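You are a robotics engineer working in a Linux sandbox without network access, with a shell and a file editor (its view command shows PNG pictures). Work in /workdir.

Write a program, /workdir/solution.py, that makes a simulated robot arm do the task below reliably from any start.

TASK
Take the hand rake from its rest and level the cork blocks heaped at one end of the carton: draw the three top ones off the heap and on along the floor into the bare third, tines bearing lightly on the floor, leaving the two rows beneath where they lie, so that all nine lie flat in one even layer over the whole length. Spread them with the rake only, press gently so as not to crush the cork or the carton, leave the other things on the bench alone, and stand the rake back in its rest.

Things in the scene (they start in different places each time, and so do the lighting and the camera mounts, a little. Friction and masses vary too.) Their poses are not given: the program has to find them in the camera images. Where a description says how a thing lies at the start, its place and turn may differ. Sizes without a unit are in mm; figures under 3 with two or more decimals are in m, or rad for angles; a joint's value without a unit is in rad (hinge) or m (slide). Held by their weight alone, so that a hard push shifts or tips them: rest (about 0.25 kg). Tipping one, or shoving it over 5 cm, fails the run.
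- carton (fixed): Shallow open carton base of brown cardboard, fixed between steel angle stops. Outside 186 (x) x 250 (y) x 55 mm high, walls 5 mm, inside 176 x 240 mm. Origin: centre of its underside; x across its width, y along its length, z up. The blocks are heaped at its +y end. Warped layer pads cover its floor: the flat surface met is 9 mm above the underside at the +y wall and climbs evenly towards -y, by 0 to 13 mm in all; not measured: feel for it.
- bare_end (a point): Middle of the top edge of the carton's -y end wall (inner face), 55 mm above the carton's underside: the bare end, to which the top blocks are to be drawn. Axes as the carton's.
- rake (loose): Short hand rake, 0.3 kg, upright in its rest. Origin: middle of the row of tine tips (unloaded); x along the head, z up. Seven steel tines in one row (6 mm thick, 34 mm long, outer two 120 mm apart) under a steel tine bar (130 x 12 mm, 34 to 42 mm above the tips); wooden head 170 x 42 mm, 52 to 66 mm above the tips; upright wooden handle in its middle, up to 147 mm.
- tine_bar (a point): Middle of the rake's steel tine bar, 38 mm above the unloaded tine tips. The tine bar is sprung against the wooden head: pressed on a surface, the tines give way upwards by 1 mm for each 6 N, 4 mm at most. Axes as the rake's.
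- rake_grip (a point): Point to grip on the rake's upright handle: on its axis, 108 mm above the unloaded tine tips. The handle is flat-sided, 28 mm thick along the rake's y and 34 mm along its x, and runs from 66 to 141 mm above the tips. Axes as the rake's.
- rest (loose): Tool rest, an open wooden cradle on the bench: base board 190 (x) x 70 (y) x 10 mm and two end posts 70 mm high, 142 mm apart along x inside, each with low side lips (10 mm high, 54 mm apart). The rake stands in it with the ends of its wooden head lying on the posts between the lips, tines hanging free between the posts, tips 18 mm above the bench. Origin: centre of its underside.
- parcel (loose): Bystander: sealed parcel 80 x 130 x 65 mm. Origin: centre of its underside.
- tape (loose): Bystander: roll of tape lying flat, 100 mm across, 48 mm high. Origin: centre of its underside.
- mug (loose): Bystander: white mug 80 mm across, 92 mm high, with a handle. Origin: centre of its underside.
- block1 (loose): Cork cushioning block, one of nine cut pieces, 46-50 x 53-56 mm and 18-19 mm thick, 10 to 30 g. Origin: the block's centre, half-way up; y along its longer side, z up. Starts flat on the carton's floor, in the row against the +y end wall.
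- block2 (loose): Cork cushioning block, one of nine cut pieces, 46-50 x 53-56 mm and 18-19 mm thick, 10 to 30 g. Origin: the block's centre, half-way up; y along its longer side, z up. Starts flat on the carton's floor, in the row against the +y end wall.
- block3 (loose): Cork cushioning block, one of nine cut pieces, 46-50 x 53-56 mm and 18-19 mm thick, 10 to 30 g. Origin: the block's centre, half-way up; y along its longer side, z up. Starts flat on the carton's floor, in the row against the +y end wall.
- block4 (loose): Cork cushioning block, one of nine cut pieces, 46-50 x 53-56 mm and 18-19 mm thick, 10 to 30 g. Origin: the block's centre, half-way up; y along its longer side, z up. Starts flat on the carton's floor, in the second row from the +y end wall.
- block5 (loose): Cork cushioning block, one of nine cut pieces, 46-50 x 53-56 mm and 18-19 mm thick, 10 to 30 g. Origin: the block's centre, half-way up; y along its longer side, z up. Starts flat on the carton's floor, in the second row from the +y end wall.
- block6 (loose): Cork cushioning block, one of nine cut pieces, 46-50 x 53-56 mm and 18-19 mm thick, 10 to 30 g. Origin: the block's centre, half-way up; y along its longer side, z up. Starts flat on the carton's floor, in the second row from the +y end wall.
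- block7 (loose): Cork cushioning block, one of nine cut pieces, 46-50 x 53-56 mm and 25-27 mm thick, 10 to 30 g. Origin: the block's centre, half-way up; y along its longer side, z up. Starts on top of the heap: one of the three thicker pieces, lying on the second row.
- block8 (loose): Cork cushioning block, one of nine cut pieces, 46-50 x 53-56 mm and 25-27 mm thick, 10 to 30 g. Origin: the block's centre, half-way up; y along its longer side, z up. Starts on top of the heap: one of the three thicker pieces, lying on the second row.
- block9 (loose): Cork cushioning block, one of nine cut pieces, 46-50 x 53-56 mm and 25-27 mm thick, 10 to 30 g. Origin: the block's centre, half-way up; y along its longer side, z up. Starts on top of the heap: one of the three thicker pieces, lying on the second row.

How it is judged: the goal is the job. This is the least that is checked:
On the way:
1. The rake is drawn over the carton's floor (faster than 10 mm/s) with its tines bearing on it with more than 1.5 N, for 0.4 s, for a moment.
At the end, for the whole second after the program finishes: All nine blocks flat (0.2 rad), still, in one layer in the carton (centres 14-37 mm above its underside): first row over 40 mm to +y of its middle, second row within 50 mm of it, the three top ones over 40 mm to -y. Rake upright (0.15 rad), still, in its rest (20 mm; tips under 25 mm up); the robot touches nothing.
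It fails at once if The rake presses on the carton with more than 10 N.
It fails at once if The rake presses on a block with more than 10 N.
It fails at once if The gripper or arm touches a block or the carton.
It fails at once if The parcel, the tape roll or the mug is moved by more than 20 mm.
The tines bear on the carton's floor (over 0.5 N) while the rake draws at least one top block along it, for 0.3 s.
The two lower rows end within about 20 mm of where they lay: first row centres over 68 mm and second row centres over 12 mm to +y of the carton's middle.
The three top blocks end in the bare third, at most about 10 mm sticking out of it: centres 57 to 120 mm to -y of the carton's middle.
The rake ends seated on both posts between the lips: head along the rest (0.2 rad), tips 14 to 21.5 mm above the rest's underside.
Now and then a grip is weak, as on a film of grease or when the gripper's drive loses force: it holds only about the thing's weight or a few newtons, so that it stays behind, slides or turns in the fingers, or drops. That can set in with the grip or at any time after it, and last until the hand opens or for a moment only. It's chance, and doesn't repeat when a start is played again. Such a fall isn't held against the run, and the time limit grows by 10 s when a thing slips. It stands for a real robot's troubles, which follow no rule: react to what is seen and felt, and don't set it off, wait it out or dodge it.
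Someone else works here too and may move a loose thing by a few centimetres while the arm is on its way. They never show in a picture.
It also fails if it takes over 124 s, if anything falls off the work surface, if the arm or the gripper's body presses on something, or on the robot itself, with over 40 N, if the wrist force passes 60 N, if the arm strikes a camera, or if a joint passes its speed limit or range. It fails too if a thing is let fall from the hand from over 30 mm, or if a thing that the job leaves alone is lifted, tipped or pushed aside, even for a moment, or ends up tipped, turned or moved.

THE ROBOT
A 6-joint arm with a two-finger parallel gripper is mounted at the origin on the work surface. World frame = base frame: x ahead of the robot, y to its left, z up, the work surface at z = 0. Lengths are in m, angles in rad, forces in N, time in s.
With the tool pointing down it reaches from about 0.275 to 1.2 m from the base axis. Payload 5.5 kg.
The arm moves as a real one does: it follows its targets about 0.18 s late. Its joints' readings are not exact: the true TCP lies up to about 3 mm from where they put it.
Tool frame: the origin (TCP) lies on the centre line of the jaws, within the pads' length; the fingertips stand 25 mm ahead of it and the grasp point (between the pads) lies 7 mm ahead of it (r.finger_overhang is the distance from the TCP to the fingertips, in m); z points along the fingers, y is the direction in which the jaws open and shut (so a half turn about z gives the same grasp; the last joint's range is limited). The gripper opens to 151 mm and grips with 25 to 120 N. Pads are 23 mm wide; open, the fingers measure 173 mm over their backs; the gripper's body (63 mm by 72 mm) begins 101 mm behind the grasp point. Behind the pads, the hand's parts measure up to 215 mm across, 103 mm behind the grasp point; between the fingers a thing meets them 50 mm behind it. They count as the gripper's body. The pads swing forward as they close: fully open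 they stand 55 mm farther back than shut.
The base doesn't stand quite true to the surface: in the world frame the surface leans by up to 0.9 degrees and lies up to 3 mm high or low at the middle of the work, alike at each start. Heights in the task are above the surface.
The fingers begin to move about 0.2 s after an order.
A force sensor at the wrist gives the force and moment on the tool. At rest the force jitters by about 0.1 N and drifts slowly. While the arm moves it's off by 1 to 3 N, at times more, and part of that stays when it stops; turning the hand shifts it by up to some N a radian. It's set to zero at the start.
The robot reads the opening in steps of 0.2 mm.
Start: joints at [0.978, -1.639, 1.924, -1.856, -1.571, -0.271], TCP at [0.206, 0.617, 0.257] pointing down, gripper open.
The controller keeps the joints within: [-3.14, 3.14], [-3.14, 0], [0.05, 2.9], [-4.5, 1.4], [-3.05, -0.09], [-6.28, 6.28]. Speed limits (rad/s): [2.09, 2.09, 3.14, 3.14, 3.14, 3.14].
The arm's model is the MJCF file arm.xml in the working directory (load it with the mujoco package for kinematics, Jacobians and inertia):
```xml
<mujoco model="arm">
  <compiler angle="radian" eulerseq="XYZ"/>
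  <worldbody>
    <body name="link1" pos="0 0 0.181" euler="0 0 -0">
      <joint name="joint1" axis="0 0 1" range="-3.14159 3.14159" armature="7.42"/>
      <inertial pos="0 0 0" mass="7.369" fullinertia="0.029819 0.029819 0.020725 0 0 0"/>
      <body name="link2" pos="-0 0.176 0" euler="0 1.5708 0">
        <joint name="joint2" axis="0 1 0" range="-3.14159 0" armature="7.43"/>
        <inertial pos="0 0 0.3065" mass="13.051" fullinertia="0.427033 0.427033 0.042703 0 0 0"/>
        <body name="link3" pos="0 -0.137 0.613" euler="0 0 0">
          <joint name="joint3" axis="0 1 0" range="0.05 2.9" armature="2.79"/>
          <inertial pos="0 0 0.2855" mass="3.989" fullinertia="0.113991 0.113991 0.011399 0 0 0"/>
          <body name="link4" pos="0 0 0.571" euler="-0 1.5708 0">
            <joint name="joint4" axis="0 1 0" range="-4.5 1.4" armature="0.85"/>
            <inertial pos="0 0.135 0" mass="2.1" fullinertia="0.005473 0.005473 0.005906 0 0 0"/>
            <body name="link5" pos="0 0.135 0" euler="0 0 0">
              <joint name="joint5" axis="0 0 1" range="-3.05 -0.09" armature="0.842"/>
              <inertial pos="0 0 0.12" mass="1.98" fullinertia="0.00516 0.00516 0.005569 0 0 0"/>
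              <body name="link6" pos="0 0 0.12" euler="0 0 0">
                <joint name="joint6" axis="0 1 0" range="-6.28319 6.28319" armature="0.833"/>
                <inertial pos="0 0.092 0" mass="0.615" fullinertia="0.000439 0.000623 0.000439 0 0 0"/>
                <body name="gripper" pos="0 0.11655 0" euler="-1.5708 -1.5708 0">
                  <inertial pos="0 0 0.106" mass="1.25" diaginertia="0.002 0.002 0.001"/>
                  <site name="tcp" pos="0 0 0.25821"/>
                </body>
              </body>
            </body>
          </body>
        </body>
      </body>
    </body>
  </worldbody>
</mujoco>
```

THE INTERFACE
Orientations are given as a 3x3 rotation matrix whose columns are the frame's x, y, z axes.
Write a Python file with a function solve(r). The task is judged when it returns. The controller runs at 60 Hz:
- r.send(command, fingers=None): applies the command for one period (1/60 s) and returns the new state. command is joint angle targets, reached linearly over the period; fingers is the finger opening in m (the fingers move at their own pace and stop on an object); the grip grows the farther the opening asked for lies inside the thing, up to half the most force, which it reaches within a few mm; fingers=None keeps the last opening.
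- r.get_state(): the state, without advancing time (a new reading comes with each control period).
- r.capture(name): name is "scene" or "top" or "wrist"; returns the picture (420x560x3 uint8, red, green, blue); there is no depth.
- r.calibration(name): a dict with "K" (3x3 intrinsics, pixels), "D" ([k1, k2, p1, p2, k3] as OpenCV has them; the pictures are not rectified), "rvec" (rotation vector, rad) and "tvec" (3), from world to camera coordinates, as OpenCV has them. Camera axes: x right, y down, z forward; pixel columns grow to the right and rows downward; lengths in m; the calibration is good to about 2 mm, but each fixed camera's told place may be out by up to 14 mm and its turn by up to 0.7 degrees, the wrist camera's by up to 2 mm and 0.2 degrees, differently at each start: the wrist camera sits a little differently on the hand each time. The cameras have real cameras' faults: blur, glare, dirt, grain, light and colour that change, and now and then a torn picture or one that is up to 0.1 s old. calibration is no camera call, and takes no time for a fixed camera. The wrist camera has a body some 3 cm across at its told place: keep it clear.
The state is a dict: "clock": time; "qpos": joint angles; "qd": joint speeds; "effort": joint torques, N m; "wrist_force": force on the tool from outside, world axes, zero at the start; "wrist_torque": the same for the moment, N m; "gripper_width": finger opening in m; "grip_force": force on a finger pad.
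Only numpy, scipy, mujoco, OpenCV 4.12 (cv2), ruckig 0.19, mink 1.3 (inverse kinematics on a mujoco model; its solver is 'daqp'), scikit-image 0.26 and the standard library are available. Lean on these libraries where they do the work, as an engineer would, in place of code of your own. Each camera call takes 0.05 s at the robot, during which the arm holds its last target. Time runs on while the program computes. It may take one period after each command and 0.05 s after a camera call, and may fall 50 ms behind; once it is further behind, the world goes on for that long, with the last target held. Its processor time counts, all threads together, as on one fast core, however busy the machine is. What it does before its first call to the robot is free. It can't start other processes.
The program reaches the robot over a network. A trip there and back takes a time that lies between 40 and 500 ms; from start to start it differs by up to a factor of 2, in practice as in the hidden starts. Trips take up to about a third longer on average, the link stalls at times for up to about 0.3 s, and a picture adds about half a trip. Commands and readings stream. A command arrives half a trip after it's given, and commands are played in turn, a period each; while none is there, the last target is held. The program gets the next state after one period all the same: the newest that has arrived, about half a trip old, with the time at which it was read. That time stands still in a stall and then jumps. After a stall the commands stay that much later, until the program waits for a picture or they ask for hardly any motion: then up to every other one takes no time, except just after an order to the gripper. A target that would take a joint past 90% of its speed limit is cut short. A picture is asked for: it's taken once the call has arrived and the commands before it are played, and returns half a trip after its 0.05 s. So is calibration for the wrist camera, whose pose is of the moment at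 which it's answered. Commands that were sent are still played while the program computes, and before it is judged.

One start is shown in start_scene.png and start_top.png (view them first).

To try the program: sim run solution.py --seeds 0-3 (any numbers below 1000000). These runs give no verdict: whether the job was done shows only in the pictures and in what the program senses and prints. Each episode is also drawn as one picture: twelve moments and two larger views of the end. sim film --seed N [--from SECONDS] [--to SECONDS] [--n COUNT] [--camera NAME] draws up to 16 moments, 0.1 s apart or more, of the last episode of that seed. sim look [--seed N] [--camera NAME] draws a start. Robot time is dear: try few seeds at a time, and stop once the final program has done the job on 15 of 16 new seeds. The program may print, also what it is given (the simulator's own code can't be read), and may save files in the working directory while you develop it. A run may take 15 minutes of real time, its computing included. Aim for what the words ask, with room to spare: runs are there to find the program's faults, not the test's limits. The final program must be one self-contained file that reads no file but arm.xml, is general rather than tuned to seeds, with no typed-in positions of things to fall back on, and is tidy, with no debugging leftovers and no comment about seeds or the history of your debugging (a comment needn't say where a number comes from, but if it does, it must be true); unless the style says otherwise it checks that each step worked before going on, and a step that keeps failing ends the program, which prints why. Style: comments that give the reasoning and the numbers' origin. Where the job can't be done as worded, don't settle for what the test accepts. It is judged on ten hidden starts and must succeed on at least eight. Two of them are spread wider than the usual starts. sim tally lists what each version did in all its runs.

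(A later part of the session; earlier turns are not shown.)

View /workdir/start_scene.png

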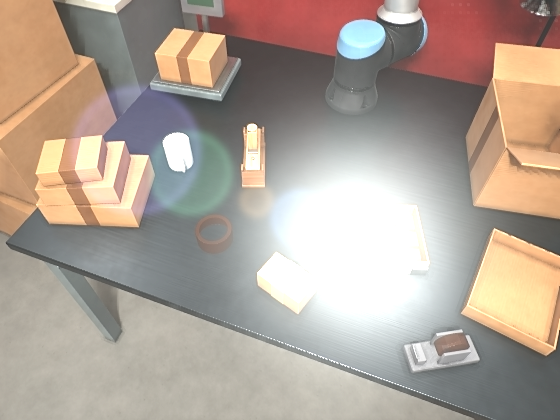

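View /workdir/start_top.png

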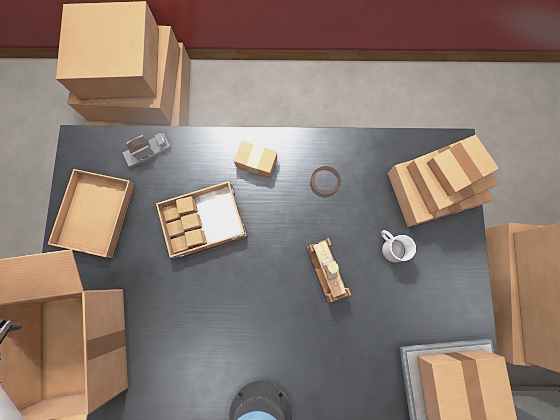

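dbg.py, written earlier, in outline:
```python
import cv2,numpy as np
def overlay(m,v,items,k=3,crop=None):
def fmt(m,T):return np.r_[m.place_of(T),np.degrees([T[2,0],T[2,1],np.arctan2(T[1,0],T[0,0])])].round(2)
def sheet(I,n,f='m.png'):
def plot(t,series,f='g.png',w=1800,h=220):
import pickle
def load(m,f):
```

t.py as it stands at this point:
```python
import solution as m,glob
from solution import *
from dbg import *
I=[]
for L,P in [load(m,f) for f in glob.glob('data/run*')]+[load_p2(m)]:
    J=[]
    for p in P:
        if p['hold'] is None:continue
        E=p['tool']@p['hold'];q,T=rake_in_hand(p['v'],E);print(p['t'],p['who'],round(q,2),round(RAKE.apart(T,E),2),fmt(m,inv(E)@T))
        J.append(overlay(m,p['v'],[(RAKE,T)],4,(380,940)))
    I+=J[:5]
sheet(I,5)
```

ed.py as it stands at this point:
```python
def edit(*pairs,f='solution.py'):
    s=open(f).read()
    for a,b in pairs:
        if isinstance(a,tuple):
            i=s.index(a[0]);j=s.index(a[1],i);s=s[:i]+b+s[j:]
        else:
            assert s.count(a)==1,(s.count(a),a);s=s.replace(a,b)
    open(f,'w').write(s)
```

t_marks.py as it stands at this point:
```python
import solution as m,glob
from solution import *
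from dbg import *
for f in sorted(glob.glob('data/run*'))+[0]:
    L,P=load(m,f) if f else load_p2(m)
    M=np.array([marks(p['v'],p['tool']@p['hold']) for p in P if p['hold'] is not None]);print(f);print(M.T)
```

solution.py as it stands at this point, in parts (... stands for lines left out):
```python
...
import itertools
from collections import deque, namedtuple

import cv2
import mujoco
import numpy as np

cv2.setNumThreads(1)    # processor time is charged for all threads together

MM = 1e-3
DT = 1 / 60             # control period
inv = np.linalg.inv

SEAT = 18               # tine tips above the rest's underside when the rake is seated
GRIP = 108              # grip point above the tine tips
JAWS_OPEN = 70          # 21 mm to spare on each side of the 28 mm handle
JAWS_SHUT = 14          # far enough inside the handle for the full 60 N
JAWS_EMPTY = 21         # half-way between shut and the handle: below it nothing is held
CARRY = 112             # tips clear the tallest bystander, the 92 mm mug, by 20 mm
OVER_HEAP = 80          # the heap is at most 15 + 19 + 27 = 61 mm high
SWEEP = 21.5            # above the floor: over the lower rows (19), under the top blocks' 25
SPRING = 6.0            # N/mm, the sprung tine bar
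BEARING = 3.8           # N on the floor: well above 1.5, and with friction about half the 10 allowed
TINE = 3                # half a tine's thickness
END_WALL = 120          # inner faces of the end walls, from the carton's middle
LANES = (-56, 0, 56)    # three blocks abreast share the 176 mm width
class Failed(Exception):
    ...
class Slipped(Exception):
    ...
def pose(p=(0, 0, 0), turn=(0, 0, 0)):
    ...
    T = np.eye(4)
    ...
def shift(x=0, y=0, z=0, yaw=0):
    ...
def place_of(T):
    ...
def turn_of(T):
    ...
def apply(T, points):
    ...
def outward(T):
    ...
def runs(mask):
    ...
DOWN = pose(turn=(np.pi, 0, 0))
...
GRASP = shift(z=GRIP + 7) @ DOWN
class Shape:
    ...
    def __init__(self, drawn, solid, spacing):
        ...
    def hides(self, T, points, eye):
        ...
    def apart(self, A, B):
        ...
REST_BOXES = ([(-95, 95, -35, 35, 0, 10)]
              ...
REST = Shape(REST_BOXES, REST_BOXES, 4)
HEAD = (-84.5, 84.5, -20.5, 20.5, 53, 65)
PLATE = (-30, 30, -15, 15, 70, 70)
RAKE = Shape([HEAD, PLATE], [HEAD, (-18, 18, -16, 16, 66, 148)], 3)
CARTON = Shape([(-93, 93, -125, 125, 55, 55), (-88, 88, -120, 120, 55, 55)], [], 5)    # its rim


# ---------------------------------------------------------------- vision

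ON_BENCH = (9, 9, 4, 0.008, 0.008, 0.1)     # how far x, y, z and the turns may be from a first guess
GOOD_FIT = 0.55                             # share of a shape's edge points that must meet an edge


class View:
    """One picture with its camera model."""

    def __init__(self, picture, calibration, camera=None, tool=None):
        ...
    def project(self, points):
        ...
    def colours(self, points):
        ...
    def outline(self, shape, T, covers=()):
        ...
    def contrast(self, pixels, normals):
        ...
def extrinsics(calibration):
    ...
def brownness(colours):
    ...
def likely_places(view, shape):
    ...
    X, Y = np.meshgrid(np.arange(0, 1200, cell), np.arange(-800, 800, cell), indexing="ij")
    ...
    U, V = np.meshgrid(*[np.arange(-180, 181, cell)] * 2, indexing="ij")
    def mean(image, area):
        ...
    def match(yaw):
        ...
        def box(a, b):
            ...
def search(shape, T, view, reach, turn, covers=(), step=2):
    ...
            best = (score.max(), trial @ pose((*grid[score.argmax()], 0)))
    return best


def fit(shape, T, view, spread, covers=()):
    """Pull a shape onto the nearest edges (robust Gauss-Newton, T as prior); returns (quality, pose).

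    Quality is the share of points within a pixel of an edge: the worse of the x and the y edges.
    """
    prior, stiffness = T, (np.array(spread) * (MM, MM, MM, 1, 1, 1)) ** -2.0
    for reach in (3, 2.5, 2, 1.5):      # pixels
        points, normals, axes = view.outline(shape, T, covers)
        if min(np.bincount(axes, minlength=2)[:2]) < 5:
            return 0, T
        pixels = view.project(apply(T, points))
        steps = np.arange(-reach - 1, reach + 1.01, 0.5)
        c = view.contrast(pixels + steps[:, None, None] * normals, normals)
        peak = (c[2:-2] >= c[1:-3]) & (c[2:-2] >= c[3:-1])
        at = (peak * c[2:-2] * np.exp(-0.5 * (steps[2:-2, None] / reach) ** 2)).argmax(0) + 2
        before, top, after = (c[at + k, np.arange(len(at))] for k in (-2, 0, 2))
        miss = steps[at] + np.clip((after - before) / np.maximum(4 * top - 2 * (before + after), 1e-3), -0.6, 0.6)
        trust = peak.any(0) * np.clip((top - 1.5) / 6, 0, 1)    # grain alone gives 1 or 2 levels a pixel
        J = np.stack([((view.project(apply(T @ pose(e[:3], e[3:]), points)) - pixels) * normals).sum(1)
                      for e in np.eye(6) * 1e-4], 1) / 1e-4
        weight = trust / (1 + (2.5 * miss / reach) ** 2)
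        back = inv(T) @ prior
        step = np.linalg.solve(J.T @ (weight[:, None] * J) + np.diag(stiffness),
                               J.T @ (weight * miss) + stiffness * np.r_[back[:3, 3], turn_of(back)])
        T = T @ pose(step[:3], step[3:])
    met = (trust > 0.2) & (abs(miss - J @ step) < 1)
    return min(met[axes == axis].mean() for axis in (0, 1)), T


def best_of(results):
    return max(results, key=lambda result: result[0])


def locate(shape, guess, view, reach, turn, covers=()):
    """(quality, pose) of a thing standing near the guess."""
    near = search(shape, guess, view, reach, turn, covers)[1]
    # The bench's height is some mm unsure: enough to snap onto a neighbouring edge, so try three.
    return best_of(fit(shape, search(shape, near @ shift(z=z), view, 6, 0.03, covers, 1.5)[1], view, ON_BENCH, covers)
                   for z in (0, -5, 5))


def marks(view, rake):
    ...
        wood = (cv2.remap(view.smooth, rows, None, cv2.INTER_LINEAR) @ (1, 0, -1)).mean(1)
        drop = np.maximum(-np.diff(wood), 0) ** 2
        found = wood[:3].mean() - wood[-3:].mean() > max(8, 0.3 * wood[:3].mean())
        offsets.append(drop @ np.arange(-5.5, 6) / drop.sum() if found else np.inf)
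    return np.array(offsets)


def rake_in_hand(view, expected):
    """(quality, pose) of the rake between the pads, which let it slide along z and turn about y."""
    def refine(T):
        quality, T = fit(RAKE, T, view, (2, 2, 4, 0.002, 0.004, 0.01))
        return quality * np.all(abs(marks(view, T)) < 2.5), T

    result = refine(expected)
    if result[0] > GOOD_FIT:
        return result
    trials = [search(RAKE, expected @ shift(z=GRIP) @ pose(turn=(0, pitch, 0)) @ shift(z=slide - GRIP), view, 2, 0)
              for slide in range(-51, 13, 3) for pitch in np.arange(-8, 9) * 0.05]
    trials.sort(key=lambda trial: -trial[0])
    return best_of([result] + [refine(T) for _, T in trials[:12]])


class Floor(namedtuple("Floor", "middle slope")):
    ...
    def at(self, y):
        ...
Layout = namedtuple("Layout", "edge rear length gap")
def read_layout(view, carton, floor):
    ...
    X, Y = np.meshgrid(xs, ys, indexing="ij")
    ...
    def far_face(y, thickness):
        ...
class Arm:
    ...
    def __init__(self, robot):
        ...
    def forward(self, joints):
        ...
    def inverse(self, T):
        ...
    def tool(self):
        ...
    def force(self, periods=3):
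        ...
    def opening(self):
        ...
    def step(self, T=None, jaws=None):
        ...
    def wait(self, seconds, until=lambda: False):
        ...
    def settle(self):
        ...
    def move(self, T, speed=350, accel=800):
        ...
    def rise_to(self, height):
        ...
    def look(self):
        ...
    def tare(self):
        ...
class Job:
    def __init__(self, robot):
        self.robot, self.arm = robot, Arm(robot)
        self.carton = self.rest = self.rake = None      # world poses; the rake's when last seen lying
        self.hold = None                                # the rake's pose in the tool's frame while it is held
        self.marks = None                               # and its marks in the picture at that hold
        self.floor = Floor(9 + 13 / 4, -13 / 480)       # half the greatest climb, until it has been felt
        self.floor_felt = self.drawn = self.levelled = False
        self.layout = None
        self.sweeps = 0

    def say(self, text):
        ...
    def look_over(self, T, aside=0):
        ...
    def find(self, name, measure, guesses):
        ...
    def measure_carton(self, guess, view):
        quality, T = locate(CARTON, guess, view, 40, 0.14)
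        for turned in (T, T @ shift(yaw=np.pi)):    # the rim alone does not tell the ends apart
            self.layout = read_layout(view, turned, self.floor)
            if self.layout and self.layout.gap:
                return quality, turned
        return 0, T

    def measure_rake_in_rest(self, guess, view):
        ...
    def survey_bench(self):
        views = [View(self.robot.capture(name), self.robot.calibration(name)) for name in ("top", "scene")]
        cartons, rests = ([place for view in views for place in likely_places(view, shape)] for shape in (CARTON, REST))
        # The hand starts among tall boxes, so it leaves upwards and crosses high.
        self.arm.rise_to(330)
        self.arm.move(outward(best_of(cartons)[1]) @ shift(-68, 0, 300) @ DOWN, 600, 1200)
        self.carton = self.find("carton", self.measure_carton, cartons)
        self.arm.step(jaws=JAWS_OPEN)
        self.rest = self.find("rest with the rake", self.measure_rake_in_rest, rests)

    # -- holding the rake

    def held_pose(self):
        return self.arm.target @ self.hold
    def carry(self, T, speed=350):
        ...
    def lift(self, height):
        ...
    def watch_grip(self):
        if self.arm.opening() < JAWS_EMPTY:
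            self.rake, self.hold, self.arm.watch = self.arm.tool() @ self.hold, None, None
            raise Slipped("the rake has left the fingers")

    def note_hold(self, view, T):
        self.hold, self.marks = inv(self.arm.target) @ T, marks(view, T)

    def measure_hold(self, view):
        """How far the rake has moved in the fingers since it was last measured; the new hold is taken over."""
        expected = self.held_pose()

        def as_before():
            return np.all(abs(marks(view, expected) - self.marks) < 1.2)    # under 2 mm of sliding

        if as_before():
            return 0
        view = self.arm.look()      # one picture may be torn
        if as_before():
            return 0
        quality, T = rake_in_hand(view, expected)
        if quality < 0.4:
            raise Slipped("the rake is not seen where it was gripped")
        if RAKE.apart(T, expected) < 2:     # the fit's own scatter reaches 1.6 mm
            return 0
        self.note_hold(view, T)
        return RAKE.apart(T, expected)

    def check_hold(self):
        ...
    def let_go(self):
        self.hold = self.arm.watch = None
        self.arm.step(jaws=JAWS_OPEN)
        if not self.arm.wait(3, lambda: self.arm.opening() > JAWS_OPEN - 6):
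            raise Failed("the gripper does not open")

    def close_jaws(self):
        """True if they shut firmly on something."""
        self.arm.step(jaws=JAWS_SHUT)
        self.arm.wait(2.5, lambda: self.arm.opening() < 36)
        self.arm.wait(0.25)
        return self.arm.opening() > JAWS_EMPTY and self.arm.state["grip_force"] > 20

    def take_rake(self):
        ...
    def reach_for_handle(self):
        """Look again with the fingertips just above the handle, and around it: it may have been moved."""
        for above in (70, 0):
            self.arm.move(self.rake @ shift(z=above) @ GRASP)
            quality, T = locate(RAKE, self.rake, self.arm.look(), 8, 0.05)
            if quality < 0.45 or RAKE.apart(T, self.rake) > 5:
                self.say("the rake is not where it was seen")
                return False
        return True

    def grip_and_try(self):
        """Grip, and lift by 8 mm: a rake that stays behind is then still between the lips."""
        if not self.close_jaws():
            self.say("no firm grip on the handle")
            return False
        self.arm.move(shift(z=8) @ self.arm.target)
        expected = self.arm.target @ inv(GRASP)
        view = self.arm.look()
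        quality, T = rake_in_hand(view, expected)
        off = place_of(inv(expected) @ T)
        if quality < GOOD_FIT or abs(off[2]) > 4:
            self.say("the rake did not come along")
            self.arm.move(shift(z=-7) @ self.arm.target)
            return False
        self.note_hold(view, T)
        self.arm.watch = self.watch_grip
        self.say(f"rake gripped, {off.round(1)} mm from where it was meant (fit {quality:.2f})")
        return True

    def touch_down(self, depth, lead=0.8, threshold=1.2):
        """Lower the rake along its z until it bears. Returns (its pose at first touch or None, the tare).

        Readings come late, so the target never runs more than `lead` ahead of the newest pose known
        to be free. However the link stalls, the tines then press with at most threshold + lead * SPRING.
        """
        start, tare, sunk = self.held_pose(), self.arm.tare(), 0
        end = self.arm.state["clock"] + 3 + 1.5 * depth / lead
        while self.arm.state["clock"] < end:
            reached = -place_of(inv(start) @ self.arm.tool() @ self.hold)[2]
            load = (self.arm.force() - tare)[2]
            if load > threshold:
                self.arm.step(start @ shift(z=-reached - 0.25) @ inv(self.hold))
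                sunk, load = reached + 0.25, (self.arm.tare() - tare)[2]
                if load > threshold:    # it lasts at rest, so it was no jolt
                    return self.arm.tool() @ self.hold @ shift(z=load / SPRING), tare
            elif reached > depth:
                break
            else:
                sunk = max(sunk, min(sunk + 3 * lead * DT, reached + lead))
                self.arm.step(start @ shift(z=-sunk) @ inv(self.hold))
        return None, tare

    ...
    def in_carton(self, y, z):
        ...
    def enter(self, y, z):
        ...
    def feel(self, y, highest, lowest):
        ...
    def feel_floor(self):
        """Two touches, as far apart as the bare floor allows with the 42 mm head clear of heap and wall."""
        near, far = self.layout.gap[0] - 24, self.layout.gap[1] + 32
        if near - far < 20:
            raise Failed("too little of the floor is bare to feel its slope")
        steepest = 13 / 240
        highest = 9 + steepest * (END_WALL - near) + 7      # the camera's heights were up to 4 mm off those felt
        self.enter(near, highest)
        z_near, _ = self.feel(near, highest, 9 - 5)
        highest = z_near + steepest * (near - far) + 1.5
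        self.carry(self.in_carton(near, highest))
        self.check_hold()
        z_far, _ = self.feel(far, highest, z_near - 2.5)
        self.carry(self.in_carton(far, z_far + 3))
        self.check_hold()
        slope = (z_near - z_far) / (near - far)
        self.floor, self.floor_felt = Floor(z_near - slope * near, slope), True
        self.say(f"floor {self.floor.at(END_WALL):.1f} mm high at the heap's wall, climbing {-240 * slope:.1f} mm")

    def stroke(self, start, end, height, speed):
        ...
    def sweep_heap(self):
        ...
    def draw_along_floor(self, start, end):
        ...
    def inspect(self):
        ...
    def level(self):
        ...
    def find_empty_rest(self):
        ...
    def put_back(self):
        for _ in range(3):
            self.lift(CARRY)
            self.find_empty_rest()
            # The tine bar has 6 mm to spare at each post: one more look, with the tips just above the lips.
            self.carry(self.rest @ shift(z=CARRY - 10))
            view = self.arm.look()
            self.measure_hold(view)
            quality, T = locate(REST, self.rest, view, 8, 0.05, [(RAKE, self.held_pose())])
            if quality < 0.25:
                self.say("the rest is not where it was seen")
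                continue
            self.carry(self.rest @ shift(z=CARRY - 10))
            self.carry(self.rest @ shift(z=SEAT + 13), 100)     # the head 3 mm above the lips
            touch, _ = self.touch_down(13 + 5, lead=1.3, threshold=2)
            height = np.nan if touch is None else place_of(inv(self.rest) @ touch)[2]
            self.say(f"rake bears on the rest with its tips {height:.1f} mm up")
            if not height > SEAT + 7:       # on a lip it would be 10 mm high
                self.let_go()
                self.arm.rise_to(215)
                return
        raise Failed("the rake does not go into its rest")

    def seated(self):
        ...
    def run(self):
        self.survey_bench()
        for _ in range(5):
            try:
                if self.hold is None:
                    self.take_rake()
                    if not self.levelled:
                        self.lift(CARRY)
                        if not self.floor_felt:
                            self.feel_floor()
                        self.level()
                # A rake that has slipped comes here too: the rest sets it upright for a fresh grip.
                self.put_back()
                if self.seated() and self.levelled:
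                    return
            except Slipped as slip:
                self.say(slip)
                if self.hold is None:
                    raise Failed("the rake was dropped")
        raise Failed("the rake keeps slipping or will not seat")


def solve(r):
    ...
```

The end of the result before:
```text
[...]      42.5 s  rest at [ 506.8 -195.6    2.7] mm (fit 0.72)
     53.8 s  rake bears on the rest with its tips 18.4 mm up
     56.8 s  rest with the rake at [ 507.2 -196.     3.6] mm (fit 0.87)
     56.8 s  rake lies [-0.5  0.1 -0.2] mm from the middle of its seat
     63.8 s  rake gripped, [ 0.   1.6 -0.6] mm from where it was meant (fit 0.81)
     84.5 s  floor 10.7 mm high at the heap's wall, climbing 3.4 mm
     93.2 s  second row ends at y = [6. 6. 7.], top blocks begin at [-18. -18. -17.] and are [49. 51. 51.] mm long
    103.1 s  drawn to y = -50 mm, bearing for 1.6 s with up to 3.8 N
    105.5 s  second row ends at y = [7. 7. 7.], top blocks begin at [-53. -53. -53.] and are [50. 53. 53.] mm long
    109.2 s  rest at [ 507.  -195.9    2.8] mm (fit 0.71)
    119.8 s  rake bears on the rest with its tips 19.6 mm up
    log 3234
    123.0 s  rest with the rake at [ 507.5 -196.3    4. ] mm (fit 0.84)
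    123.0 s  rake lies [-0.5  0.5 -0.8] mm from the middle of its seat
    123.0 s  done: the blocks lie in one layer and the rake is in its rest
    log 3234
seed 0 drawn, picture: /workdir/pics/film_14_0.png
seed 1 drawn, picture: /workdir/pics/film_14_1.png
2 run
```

```bash
cd /workdir; cat > t.py <<'E'
import solution as m,glob
from solution import *
from dbg import *
I=[]
L,P=load(m,'data/run_5560.pkl')
for p in P[3:]:
    if p['who'].startswith('reach'):
        q,T=locate(RAKE,p['rake'],p['v'],8,.05);print(p['t'],p['who'],q,fmt(m,inv(p['rake'])@T),fmt(m,p['rake']))
    elif p['who'].startswith('grip'):
        E=p['tool']@inv(GRASP);q,T=fit(RAKE,E,p['v'],(2, 2, 4, 0.002, 0.004, 0.01));print(p['t'],p['who'],q,fmt(m,inv(E)@T),marks(p['v'],T))
    else:continue
    I.append(overlay(m,p['v'],[(RAKE,T)],4,(380,940)))
I=I[:5]
t=np.array([s['clock'] for q,s in L]);F=np.array([s['wrist_force'] for q,s in L]);i=F[:,2].argmax();print(t[i],F[i])
for q,s in L:
    if 18<s['clock']<22.5 and int(s['clock']*60)%12==0:print(s['clock'],s['wrist_force'],s['grip_force'],s['gripper_width'])
L,P=load(m,'data/run_3234.pkl');H=[p for p in P if p['hold'] is not None][0]['hold']
for p in P:
    if 16<p['t']<50:
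        E=p['tool']@H;q,T=rake_in_hand(p['v'],E);print(p['t'],p['who'],marks(p['v'],E),round(q,2),fmt(m,inv(E)@T));I.append(overlay(m,p['v'],[(RAKE,E)],4,(380,940)))
sheet(I[:10],5)
L=[x for x in L if 14<x[1]['clock']<56]
t=np.array([s['clock'] for q,s in L]);plot(t,[(k,[s[k] for q,s in L]) for k in('wrist_force','wrist_torque','grip_force')],h=300)
E
python t.py
```

```text
12.1083 reach_for_handle<take_rake 0.8351648351648352 [ 0.18  0.13  7.16 -0.51 -0.04  0.05] [ 667.08 -233.83   22.36    0.05    0.02    1.7 ]
16.3583 reach_for_handle<take_rake 0.7362637362637363 [ 0.87  0.36  0.58  0.25  0.03 -0.08] [ 666.98 -232.9    21.49    0.02    0.71    1.72]
18.3333 reach_for_handle<take_rake 0.8656716417910447 [ 0.3  -0.61  3.37 -0.24 -0.05  0.03] [ 666.98 -232.9    21.49    0.02    0.71    1.72]
20.7667 grip_and_try<take_rake 0.8611111111111112 [ 0.57  0.34  0.08  0.11 -0.   -0.1 ] [ inf 0.25]
26.825 reach_for_handle<take_rake 0.8111111111111111 [ 0.16  0.09  5.05 -0.52 -0.04  0.08] [ 666.54 -231.71   21.62    0.02    0.86    1.58]
31.5083 reach_for_handle<take_rake 0.8351648351648352 [0.77 0.44 1.04 0.12 0.02 0.01] [ 666.4  -231.89   21.93   -0.08    0.83    1.61]
33.5583 reach_for_handle<take_rake 0.875 [ 0.5  -0.34  1.89 -0.03 -0.07  0.05] [ 666.4  -231.89   21.93   -0.08    0.83    1.61]
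35.9917 grip_and_try<take_rake 0.5833333333333334 [ 0.61  0.19 -0.11  0.05 -0.    0.02] [ inf 0.31]
37.5417 [-5.16  1.93 33.72]
18.2083 [ 0.34 -0.77 -0.45] 0.0 0.06992000000000001
19.0083 [ 0.68 -0.8  -0.06] 0.0 0.06992000000000001
19.2 [ 0.86 -0.94  0.08] 0.0 0.06992000000000001
19.4083 [ 0.67 -0.77  0.2 ] 0.0 0.06992000000000001
19.6 [ 0.86 -0.8   0.03] 0.0 0.04503
19.8 [ 0.92 -0.85  3.55] 61.04368329048157 0.026410000000000003
20.0 [ 0.93 -1.05  3.6 ] 61.051533222198486 0.026410000000000003
20.2 [ 1.02 -1.2   3.64] 61.051461696624756 0.026410000000000003
20.4 [ 0.9  -0.8  -2.62] 60.18683195114136 0.026410000000000003
20.6 [ 1.13 -0.68 -2.49] 60.16300678253174 0.026410000000000003
21.8 [ 0.78 -0.58 -2.92] 60.15598654747009 0.026410000000000003
22.0083 [ 0.71 -0.39 -2.53] 60.15593647956848 0.026410000000000003
22.2083 [ 0.85 -0.57 -3.57] 60.15408396720886 0.026410000000000003
22.2083 [ 0.85 -0.57 -3.57] 60.15408396720886 0.026410000000000003
22.4083 [ 0.93 -0.5   0.15] 0.0 0.039330000000000004
16.8417 grip_and_try<take_rake [-0.53 -0.72] 0.69 [ 0.65  0.01  0.92  0.15  0.   -0.02]
21.2333 check_hold<enter [-0.41 -1.22] 0.56 [ 0.71 -0.05  0.91  0.22  0.   -0.19]
31.425 check_hold<feel_floor [-0.53 -1.22] 0.78 [-0.45  0.54 -1.19 -0.04 -0.   -0.09]
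37.2917 check_hold<feel_floor [-0.66 -1.99] 0.83 [1.36 0.16 1.6  0.24 0.   0.01]
37.95 measure_hold<check_hold [-0.66 -2.09] 0.83 [1.35 0.17 1.56 0.23 0.   0.  ]
41.8167 find_empty_rest<put_back [-0.51 -0.94] 0.79 [-0.75  0.48 -1.53 -0.04 -0.01 -0.11]
42.475 measure_hold<find_empty_rest [-0.49 -0.99] 0.81 [-0.74  0.48 -1.53 -0.05 -0.01 -0.11]
45.1 put_back<run [-0.54 -1.03] 0.78 [-1.    0.87 -2.21 -0.13 -0.01 -0.3 ]
```

View /workdir/m.png

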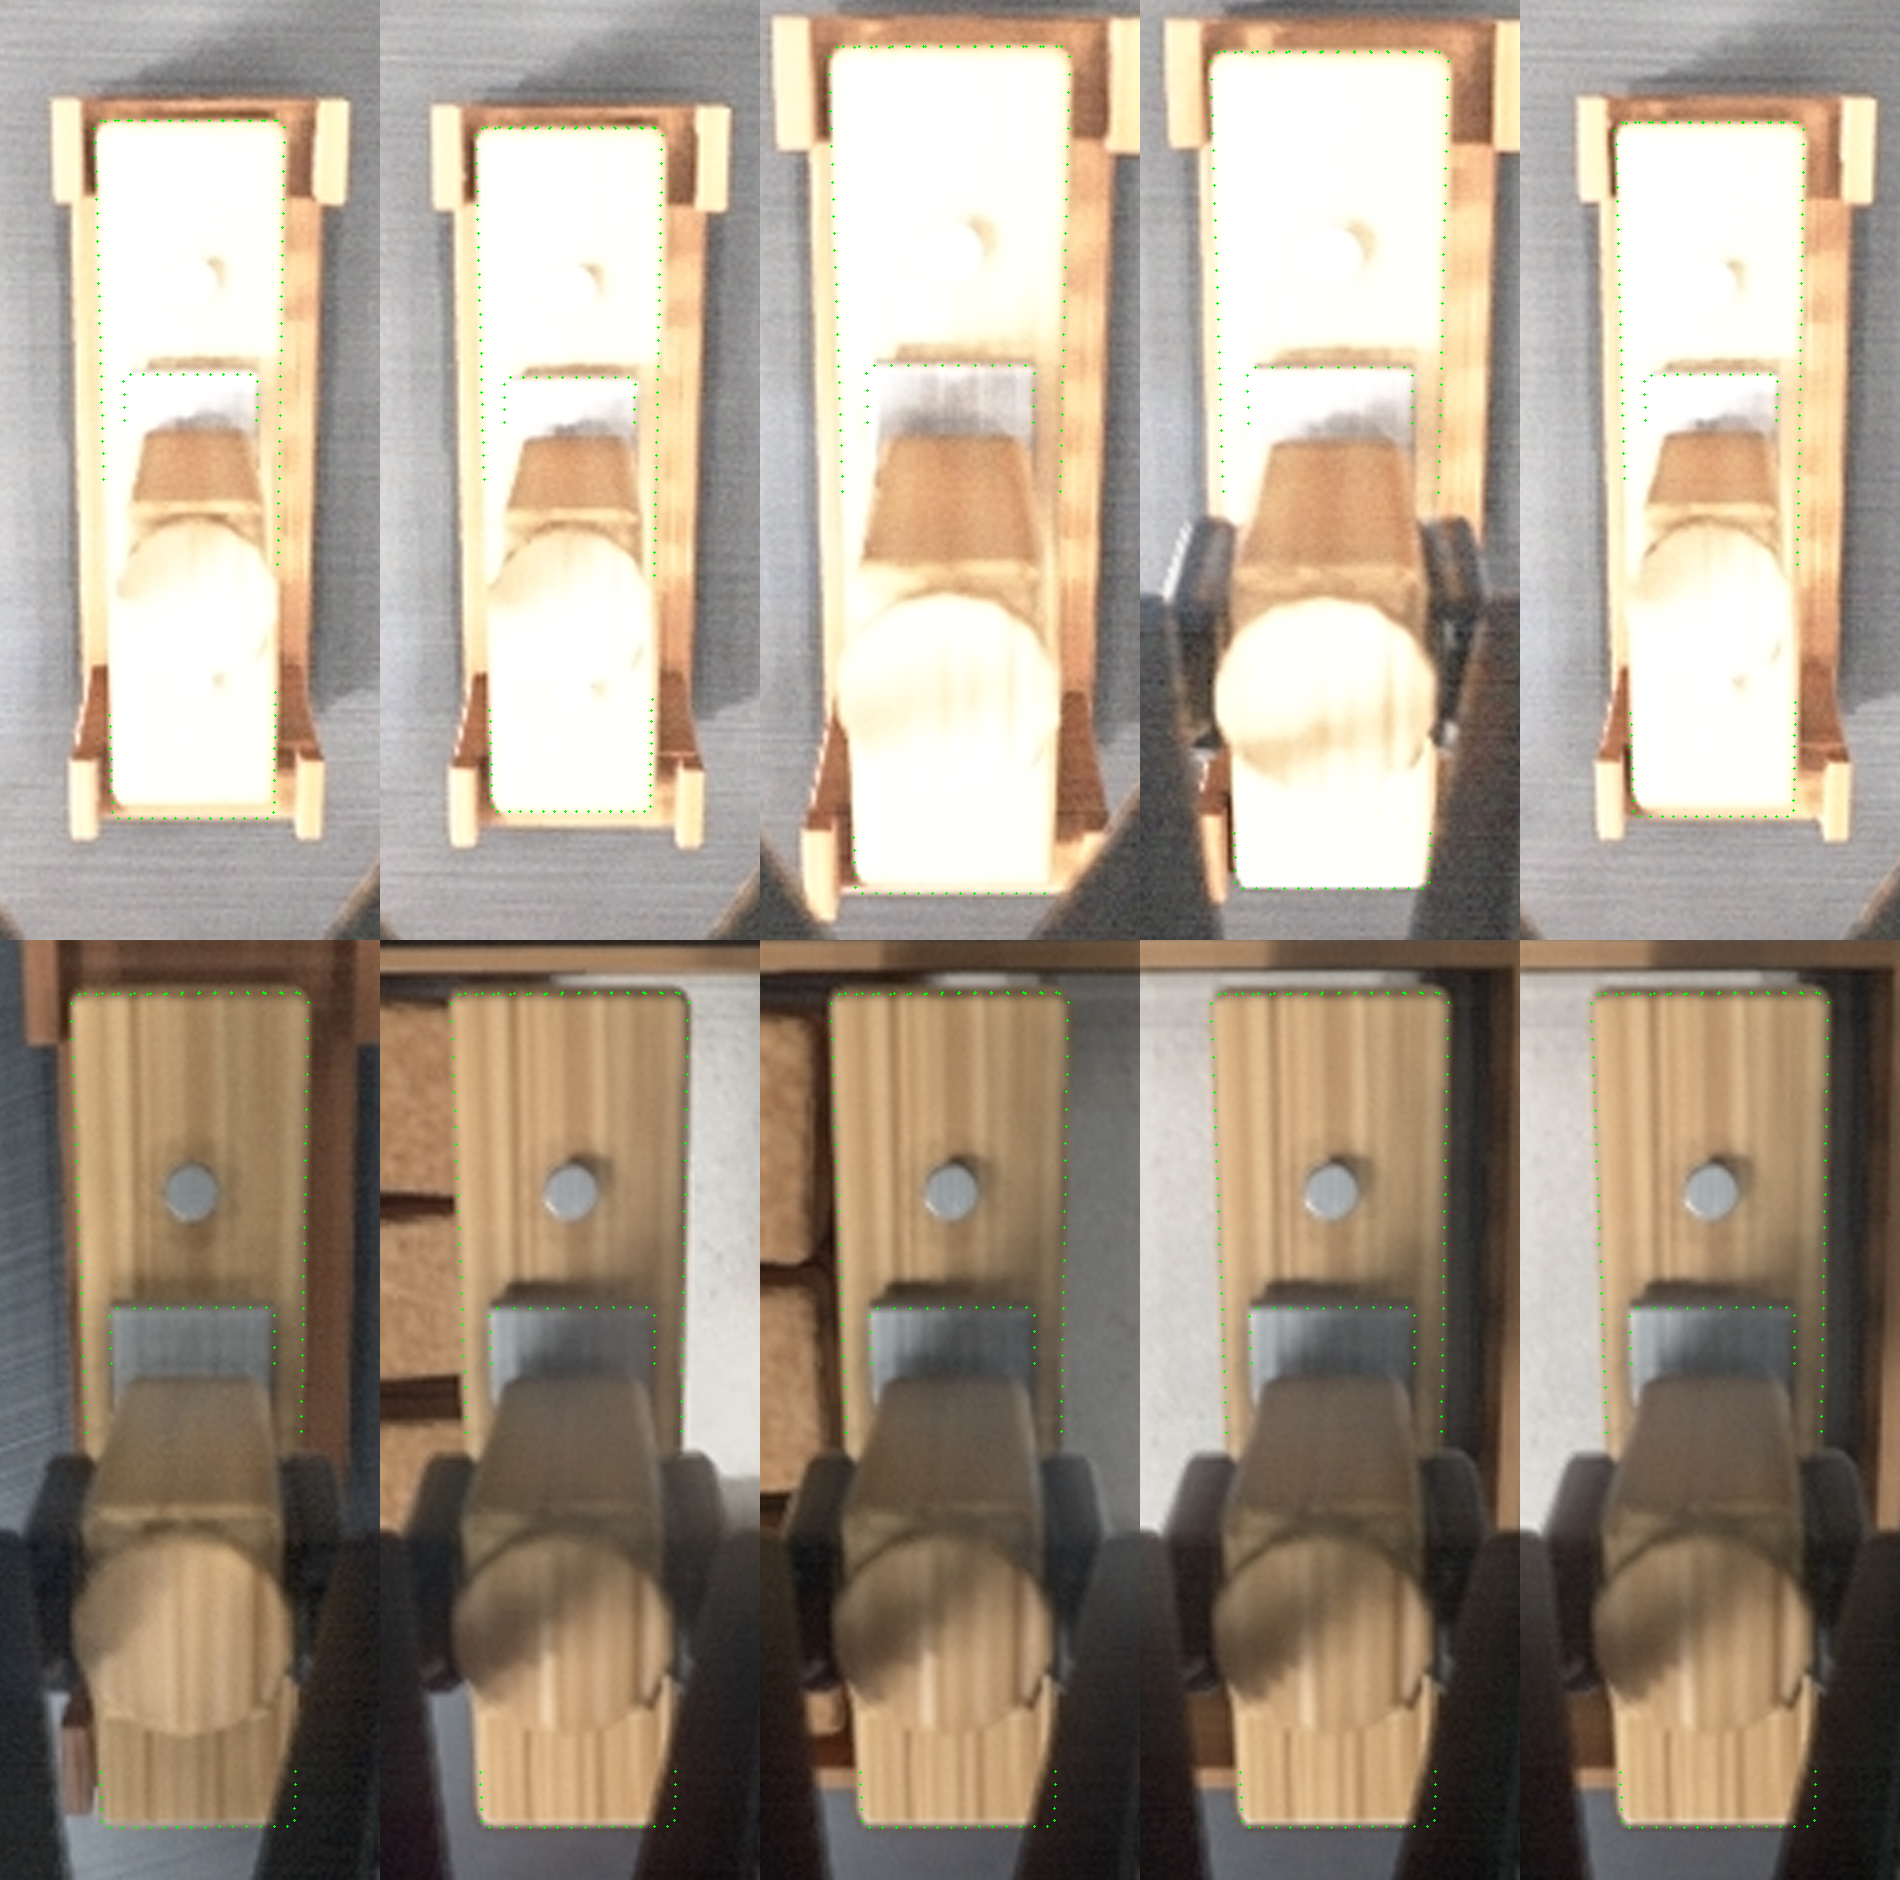

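```bash
cd /workdir; cat > t.py <<'E'
import solution as m,glob
from solution import *
from dbg import *
L,P=load(m,'data/run_5560.pkl')
a=Arm.__new__(Arm);a.model=mujoco.MjModel.from_xml_path('arm.xml');a.data=mujoco.MjData(a.model)
for i,(q,s) in enumerate(L):
    if 37.35<s['clock']<37.7 or (34.6<s['clock']<37.3 and i%8==0):print(s['clock'],place_of(a.forward(q))[2].round(1),place_of(a.forward(s['qpos'])),s['wrist_force'],round(s['grip_force']),s['gripper_width'])
E
python t.py
```

```text
34.7333 136.9 [ 666.61 -233.55  136.92] [ 0.76 -0.73 -0.14] 0 0.06099
34.8667 136.9 [ 666.61 -233.55  136.93] [ 0.74 -0.6  -0.02] 0 0.03971
35.0 136.9 [ 666.86 -233.74  137.27] [ 0.9  -1.31  1.93] 61 0.026410000000000003
35.1417 136.9 [ 666.86 -233.75  137.27] [ 0.86 -0.91  3.24] 61 0.026410000000000003
35.275 141.4 [ 666.86 -233.76  137.27] [ 0.74 -0.99  3.29] 61 0.026410000000000003
35.3917 144.9 [ 666.86 -233.75  137.27] [ 0.79 -1.07  3.19] 61 0.026410000000000003
35.5417 144.9 [ 666.86 -233.75  137.27] [ 0.94 -1.13  3.16] 61 0.026410000000000003
35.675 144.9 [ 666.37 -233.39  137.97] [ 0.85 -0.61 -3.65] 60 0.026410000000000003
35.8 144.9 [ 666.4  -233.41  141.72] [ 0.89 -0.6  -2.63] 60 0.026410000000000003
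35.9417 144.9 [ 666.46 -233.43  143.96] [ 0.67 -0.72 -2.61] 60 0.026410000000000003
36.85 143.2 [ 666.41 -233.41  144.62] [ 0.79 -0.59 -2.33] 27 0.027360000000000002
36.9667 137.9 [ 666.38 -233.39  144.59] [ 0.81 -0.56 -2.72] 65 0.02622
37.1167 137.9 [ 666.39 -233.4   144.61] [ 0.92 -0.49 -2.88] 65 0.02622
37.2417 137.9 [ 666.44 -233.43  144.34] [ 0.58 -0.72 -2.28] 65 0.02622
37.3583 137.9 [ 666.61 -233.55  141.95] [-0.68 -0.27  5.61] 66 0.02622
37.3833 137.9 [ 666.78 -233.66  141.51] [-7.3   3.38 26.18] 70 0.02622
37.4 137.9 [ 667.   -233.8   141.43] [-2.21  0.79 19.95] 68 0.02622
37.4167 137.9 [ 667.25 -233.96  141.4 ] [-3.26  1.5  23.16] 69 0.02622
37.45 137.9 [ 667.64 -234.21  141.34] [-4.16  1.64 27.47] 69 0.02622
37.4667 137.9 [ 667.8  -234.31  141.31] [-4.58  1.95 29.33] 70 0.02622
37.475 137.9 [ 667.86 -234.35  141.29] [-4.58  1.75 29.91] 70 0.02622
37.4917 137.9 [ 667.98 -234.43  141.28] [-4.96  1.64 31.26] 70 0.02622
37.5083 137.9 [ 668.08 -234.5   141.26] [-4.95  1.83 32.17] 70 0.02622
37.525 137.9 [ 668.17 -234.56  141.25] [-5.21  1.9  33.1 ] 70 0.02622
37.5417 137.9 [ 668.25 -234.61  141.24] [-5.16  1.93 33.72] 70 0.02622
37.5583 137.9 [ 668.27 -234.6   141.13] [ 1.91 -1.08  9.14] 14 0.02774
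37.5833 137.9 [ 667.8  -234.32  140.29] [ 0.3  -0.63 -0.96] 0 0.03135
37.6 137.9 [ 667.4  -234.05  139.67] [ 0.25 -0.38 -1.29] 0 0.03401
37.6167 137.9 [ 667.09 -233.86  139.16] [ 0.37 -0.62 -1.16] 0 0.03667
37.625 137.9 [ 666.98 -233.78  138.97] [ 0.04 -0.74 -0.99] 0 0.038
37.6333 137.9 [ 666.88 -233.72  138.79] [ 0.34 -0.63 -0.77] 0 0.039330000000000004
37.65 137.9 [ 666.75 -233.64  138.54] [ 0.27 -0.69 -0.09] 0 0.04199
37.6667 137.9 [ 666.67 -233.59  138.35] [ 0.58 -0.68 -0.03] 0 0.04465
```

```bash
cd /workdir; python - <<'E'
from ed import edit
edit((('def marks','def rake_in_hand'),'''def end_offset(view, rake):
    """How many pixels the held head's far end lies from where this pose puts it (nan if it is not there).

    That end shows against the bench wherever the hand is, and it shifts both when the rake
    slides between the pads (0.7 pixels a mm) and when it turns (1 pixel for 0.01 rad).
    """
    pixels = view.project(apply(rake, np.array([(HEAD[0], y, HEAD[5]) for y in range(-12, 13)]) * MM))
    steps, down = np.arange(-4, 4.01, 0.25), np.tile((0.0, 1.0), (len(pixels), 1))
    contrast = np.median(view.contrast(pixels + steps[:, None, None] * down, down), axis=1)
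    crest = np.maximum(contrast - 0.6 * contrast.max(), 0)
    return crest @ steps / crest.sum() if contrast.max() > max(5, 2.5 * contrast.min()) else np.nan


'''),
("fit(RAKE, T, view, (2, 2, 4, 0.002, 0.004, 0.01))\n        return quality * np.all(abs(marks(view, T)) < 2.5), T","fit(RAKE, T, view, (1.5, 2, 4, 0.001, 0.001, 0.01))\n        return quality * (abs(end_offset(view, T)) < 1.5), T"),
('''ON_BENCH = (9, 9, 4, 0.008, 0.008, 0.1)     # how far x, y, z and the turns may be from a first guess
GOOD_FIT = 0.55                             #''','GOOD_FIT = 0.5      #'),
('''    Quality is the share''','''    spread says how far x, y, z and the three turns may be expected to differ from T's.
    Quality is the share'''),
(('def locate','def end_offset'),'''def locate(shape, guess, view, reach, turn, covers=(), lean=0.0005):
    """(quality, pose) of a thing standing near the guess, and leaning as it does to within `lean`."""
    near = search(shape, guess, view, reach, turn, covers)[1]
    # The bench's height is some mm unsure: enough to snap onto a neighbouring edge, so try three.
    starts = [search(shape, near @ shift(z=z), view, 6, 0.03, covers, 1.5)[1] for z in (0, -5, 5)]
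    return best_of(fit(shape, T, view, (9, 9, 4, lean, lean, 0.1), covers) for T in starts)


'''),
("locate(CARTON, guess, view, 40, 0.14)","locate(CARTON, guess, view, 40, 0.14, lean=0.008)"),
('''        self.arm.step(jaws=JAWS_OPEN)
        self.rest = self.find("rest with the rake", self.measure_rake_in_rest, rests)''','''        self.arm.step(jaws=JAWS_OPEN)
        # The rest is too narrow to show the bench's lean, so it takes the carton's. The hand then
        # leans alike at both, which keeps the row of tines level even if that lean is a little wrong.
        lean = pose(turn=np.cross((0, 0, 1), self.carton[:3, 2]))[:3, :3]
        for _, T in rests:
            T[:3, :3] = lean @ T[:3, :3]
        self.rest = self.find("rest with the rake", self.measure_rake_in_rest, rests)'''),
("self.marks = None                               # and its marks in the picture at that hold","self.end_seen = None                            # and where its far end then showed in the picture"),
("self.hold, self.marks = inv(self.arm.target) @ T, marks(view, T)","self.hold, self.end_seen = inv(self.arm.target) @ T, end_offset(view, T)"),
("np.all(abs(marks(view, expected) - self.marks) < 1.2)    # under 2 mm of sliding","abs(end_offset(view, expected) - self.end_seen) < 1.1    # 1.5 mm of sliding"),
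('''        if RAKE.apart(T, expected) < 2:     # the fit's own scatter reaches 1.6 mm
            return 0
''',''),
('''            if quality < 0.45 or RAKE.apart(T, self.rake) > 5:''','''            off = inv(self.rake) @ T
            if quality < 0.45 or np.hypot(*place_of(off)[:2]) > 4 or abs(turn_of(off)[2]) > 0.03:'''),
(('''        if quality < GOOD_FIT or abs(off[2]) > 4:''','''        self.arm.watch = self.watch_grip'''),'''        self.note_hold(view, T)
        if quality < 0.4 or abs(off[2]) > 4:
            self.say("the rake did not come along")
            if (self.arm.force() - empty)[2] < -1.5:    # half its weight: it hangs, so set it down by feel
                self.touch_down(8)
            return False
'''),
('''        if not self.close_jaws():
            self.say("no''','''        empty = self.arm.force()
        if not self.close_jaws():
            self.say("no'''),
("lead=0.8, threshold=1.2","lead=0.95, threshold=1.2"),
('''        self.carry(self.in_carton(near, highest))
        self.check_hold()
''','''        self.carry(self.in_carton(near, highest))
'''),
('''            raise Slipped("the rake has left the fingers")
''','''            raise Slipped("the rake has left the fingers")
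        if self.firm and self.arm.state["grip_force"] < 40:     # a sound grip stays at 60 N
            raise Slipped("the grip has lost force")
'''),
('''        self.arm.watch = self.watch_grip
''','''        self.arm.watch, self.firm = self.watch_grip, True
'''),
('''self.arm.state["grip_force"] > 20''','''self.arm.state["grip_force"] > 40'''),
('''        self.floor = Floor(9 + 13''','''        self.firm = False                               # no sign of slipping since it was gripped
        self.floor = Floor(9 + 13'''),
('''                self.say(slip)
''','''                self.say(slip)
                self.firm = False
'''),
('''        self.note_hold(view, T)
        return RAKE''','''        self.note_hold(view, T)
        self.firm = False
        return RAKE'''),
(('''            self.carry(self.rest @ shift(z=CARRY - 10))
            self.carry(self.rest @ shift(z=SEAT + 13)''','''            height = np.nan'''),'''            # The last stretch goes by feel: from above the 10 mm lips if there is any doubt of clearing them.
            above = 7 if self.firm and abs(place_of(inv(self.rest) @ T)[1]) < 2.5 else 14
            self.carry(self.rest @ shift(z=SEAT + above), 120)
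            touch, _ = self.touch_down(above + 5, threshold=2)
'''),
("cv2.setNumThreads(1) ","np.set_printoptions(suppress=True)\ncv2.setNumThreads(1) "),
)
E
sed -i 's/marks(p/end_offset(p/' t_marks.py; python t_marks.py && cat solution.py harness.txt > dev.py && sim run dev.py --seeds 0,4,5,6
```

```text
data/run_2303.pkl
[-0.11 -0.29 -0.21 -0.22 -0.15 -0.08 -0.15  0.06  0.09]
data/run_3234.pkl
[-0.23 -0.33 -0.46 -0.47 -0.05 -0.05  0.01 -0.   -0.07 -0.08  0.    0.29  0.33  0.29  0.44  0.42]
data/run_5560.pkl
[]
0
[0.18 0.15 0.04 0.05 0.15 0.2  0.13 0.18]
seed 0: ran (19.69 s, 1.64 s of it while the program computed)
  peaks (forces smoothed over 0.04 s; joint_speed as a share of its limit): {'wrist_N': 5.97, 'joint_speed': 0.38}
  printed:
      7.1 s  carton at [550.  171.5   4.4] mm (fit 0.67)
     10.0 s  rest with the rake at [ 662.1 -234.6    0.4] mm (fit 0.75)
     16.5 s  rake gripped, [ 0.3  0.4 -0.5] mm from where it was meant (fit 0.79)
     17.1 s  the grip has lost force
     18.1 s  the rake has left the fingers
     18.1 s  stopped: the rake was dropped
    log 5560
seed 4: ran (68.42 s, 3.12 s of it while the program computed)
  peaks (forces smoothed over 0.04 s; joint_speed as a share of its limit): {'wrist_N': 10.15, 'joint_speed': 0.48}
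  printed:
      7.2 s  carton at [472.6 171.9   3. ] mm (fit 0.98)
     10.2 s  rest with the rake at [ 552.1 -284.5    0.6] mm (fit 0.84)
     16.7 s  the rake did not come along
     24.3 s  rest with the rake at [ 552.6 -284.4    1.3] mm (fit 0.85)
     30.6 s  the rake did not come along
     38.5 s  rest with the rake at [ 552.6 -284.4    1.3] mm (fit 0.88)
     44.8 s  the rake did not come along
     52.3 s  rest with the rake at [ 552.6 -284.4    1.1] mm (fit 0.92)
     58.6 s  the rake did not come along
     66.2 s  rest with the rake at [ 552.6 -284.4    1.2] mm (fit 0.87)
     66.2 s  stopped: the rake could not be gripped
    log 2510
seed 5: ran (37.72 s, 2.22 s of it while the program computed)
  peaks (forces smoothed over 0.04 s; joint_speed as a share of its limit): {'wrist_N': 1.49, 'joint_speed': 0.36}
  printed:
      7.0 s  carton at [564.7 250.4   3.5] mm (fit 0.99)
      9.0 s  rest with the rake at [580.7 345.5  -8.1] mm (fit 0.62)
     11.1 s  the rake is not where it was seen
     13.2 s  rest with the rake at [584.7 342.3   6.2] mm (fit 0.57)
     17.4 s  the rake is not where it was seen
     20.0 s  rest with the rake at [580.1 344.   -8.7] mm (fit 0.58)
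     24.1 s  the rake is not where it was seen
     26.8 s  rest with the rake at [580.5 343.8  -7.6] mm (fit 0.67)
     32.5 s  no firm grip on the handle
     35.5 s  rest with the rake at [582.8 343.2  -0.1] mm (fit 0.61)
     35.5 s  stopped: the rake could not be gripped
    log 3621
seed 6: ran (85.1 s, 3.53 s of it while the program computed)
  peaks (forces smoothed over 0.04 s; joint_speed as a share of its limit): {'wrist_N': 7.47, 'joint_speed': 0.54}
  printed:
      6.3 s  carton at [482.8 130.7   5.7] mm (fit 0.99)
      8.8 s  rest with the rake at [ 569.6 -255.4    3.1] mm (fit 0.90)
     14.5 s  rake gripped, [4.2 0.1 2.3] mm from where it was meant (fit 0.90)
     18.9 s  the rake has moved 2.4 mm in the fingers
     22.0 s  rest at [ 569.2 -255.9    1.5] mm (fit 0.69)
     29.3 s  rake bears on the rest with its tips 26.1 mm up
     32.0 s  rest at [ 569.1 -255.8    2. ] mm (fit 0.74)
     40.8 s  rake bears on the rest with its tips 23.1 mm up
     43.4 s  rest with the rake at [ 570.  -255.4    3.7] mm (fit 0.82)
     43.4 s  rake lies [-2.1 -0.8  2.9] mm from the middle of its seat
     49.0 s  rake gripped, [4.  0.3 1. ] mm from where it was meant (fit 0.87)
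     59.2 s  floor 13.5 mm high at the heap's wall, climbing 16.6 mm
     67.0 s  second row ends at y = [7. 8. 8.], top blocks begin at [-18. -17. -17.] and are [47. 49. 48.] mm long
     74.9 s  drawn to y = -50 mm, bearing for 1.8 s with up to 2.8 N
     77.1 s  second row ends at y = [7. 8. 8.], top blocks begin at [-52. -54. -53.] and are [53. 51. 52.] mm long
     80.8 s  the rake is not seen where it was gripped
     81.9 s  the rake is not seen where it was gripped
     83.0 s  the rake is not seen where it was gripped
     83.0 s  stopped: the rake keeps slipping or will not seat
    log 6427
seed 0 drawn, picture: /workdir/pics/film_18_0.png
seed 4 drawn, picture: /workdir/pics/film_18_4.png
seed 5 drawn, picture: /workdir/pics/film_18_5.png
seed 6 drawn, picture: /workdir/pics/film_18_6.png
4 run
```

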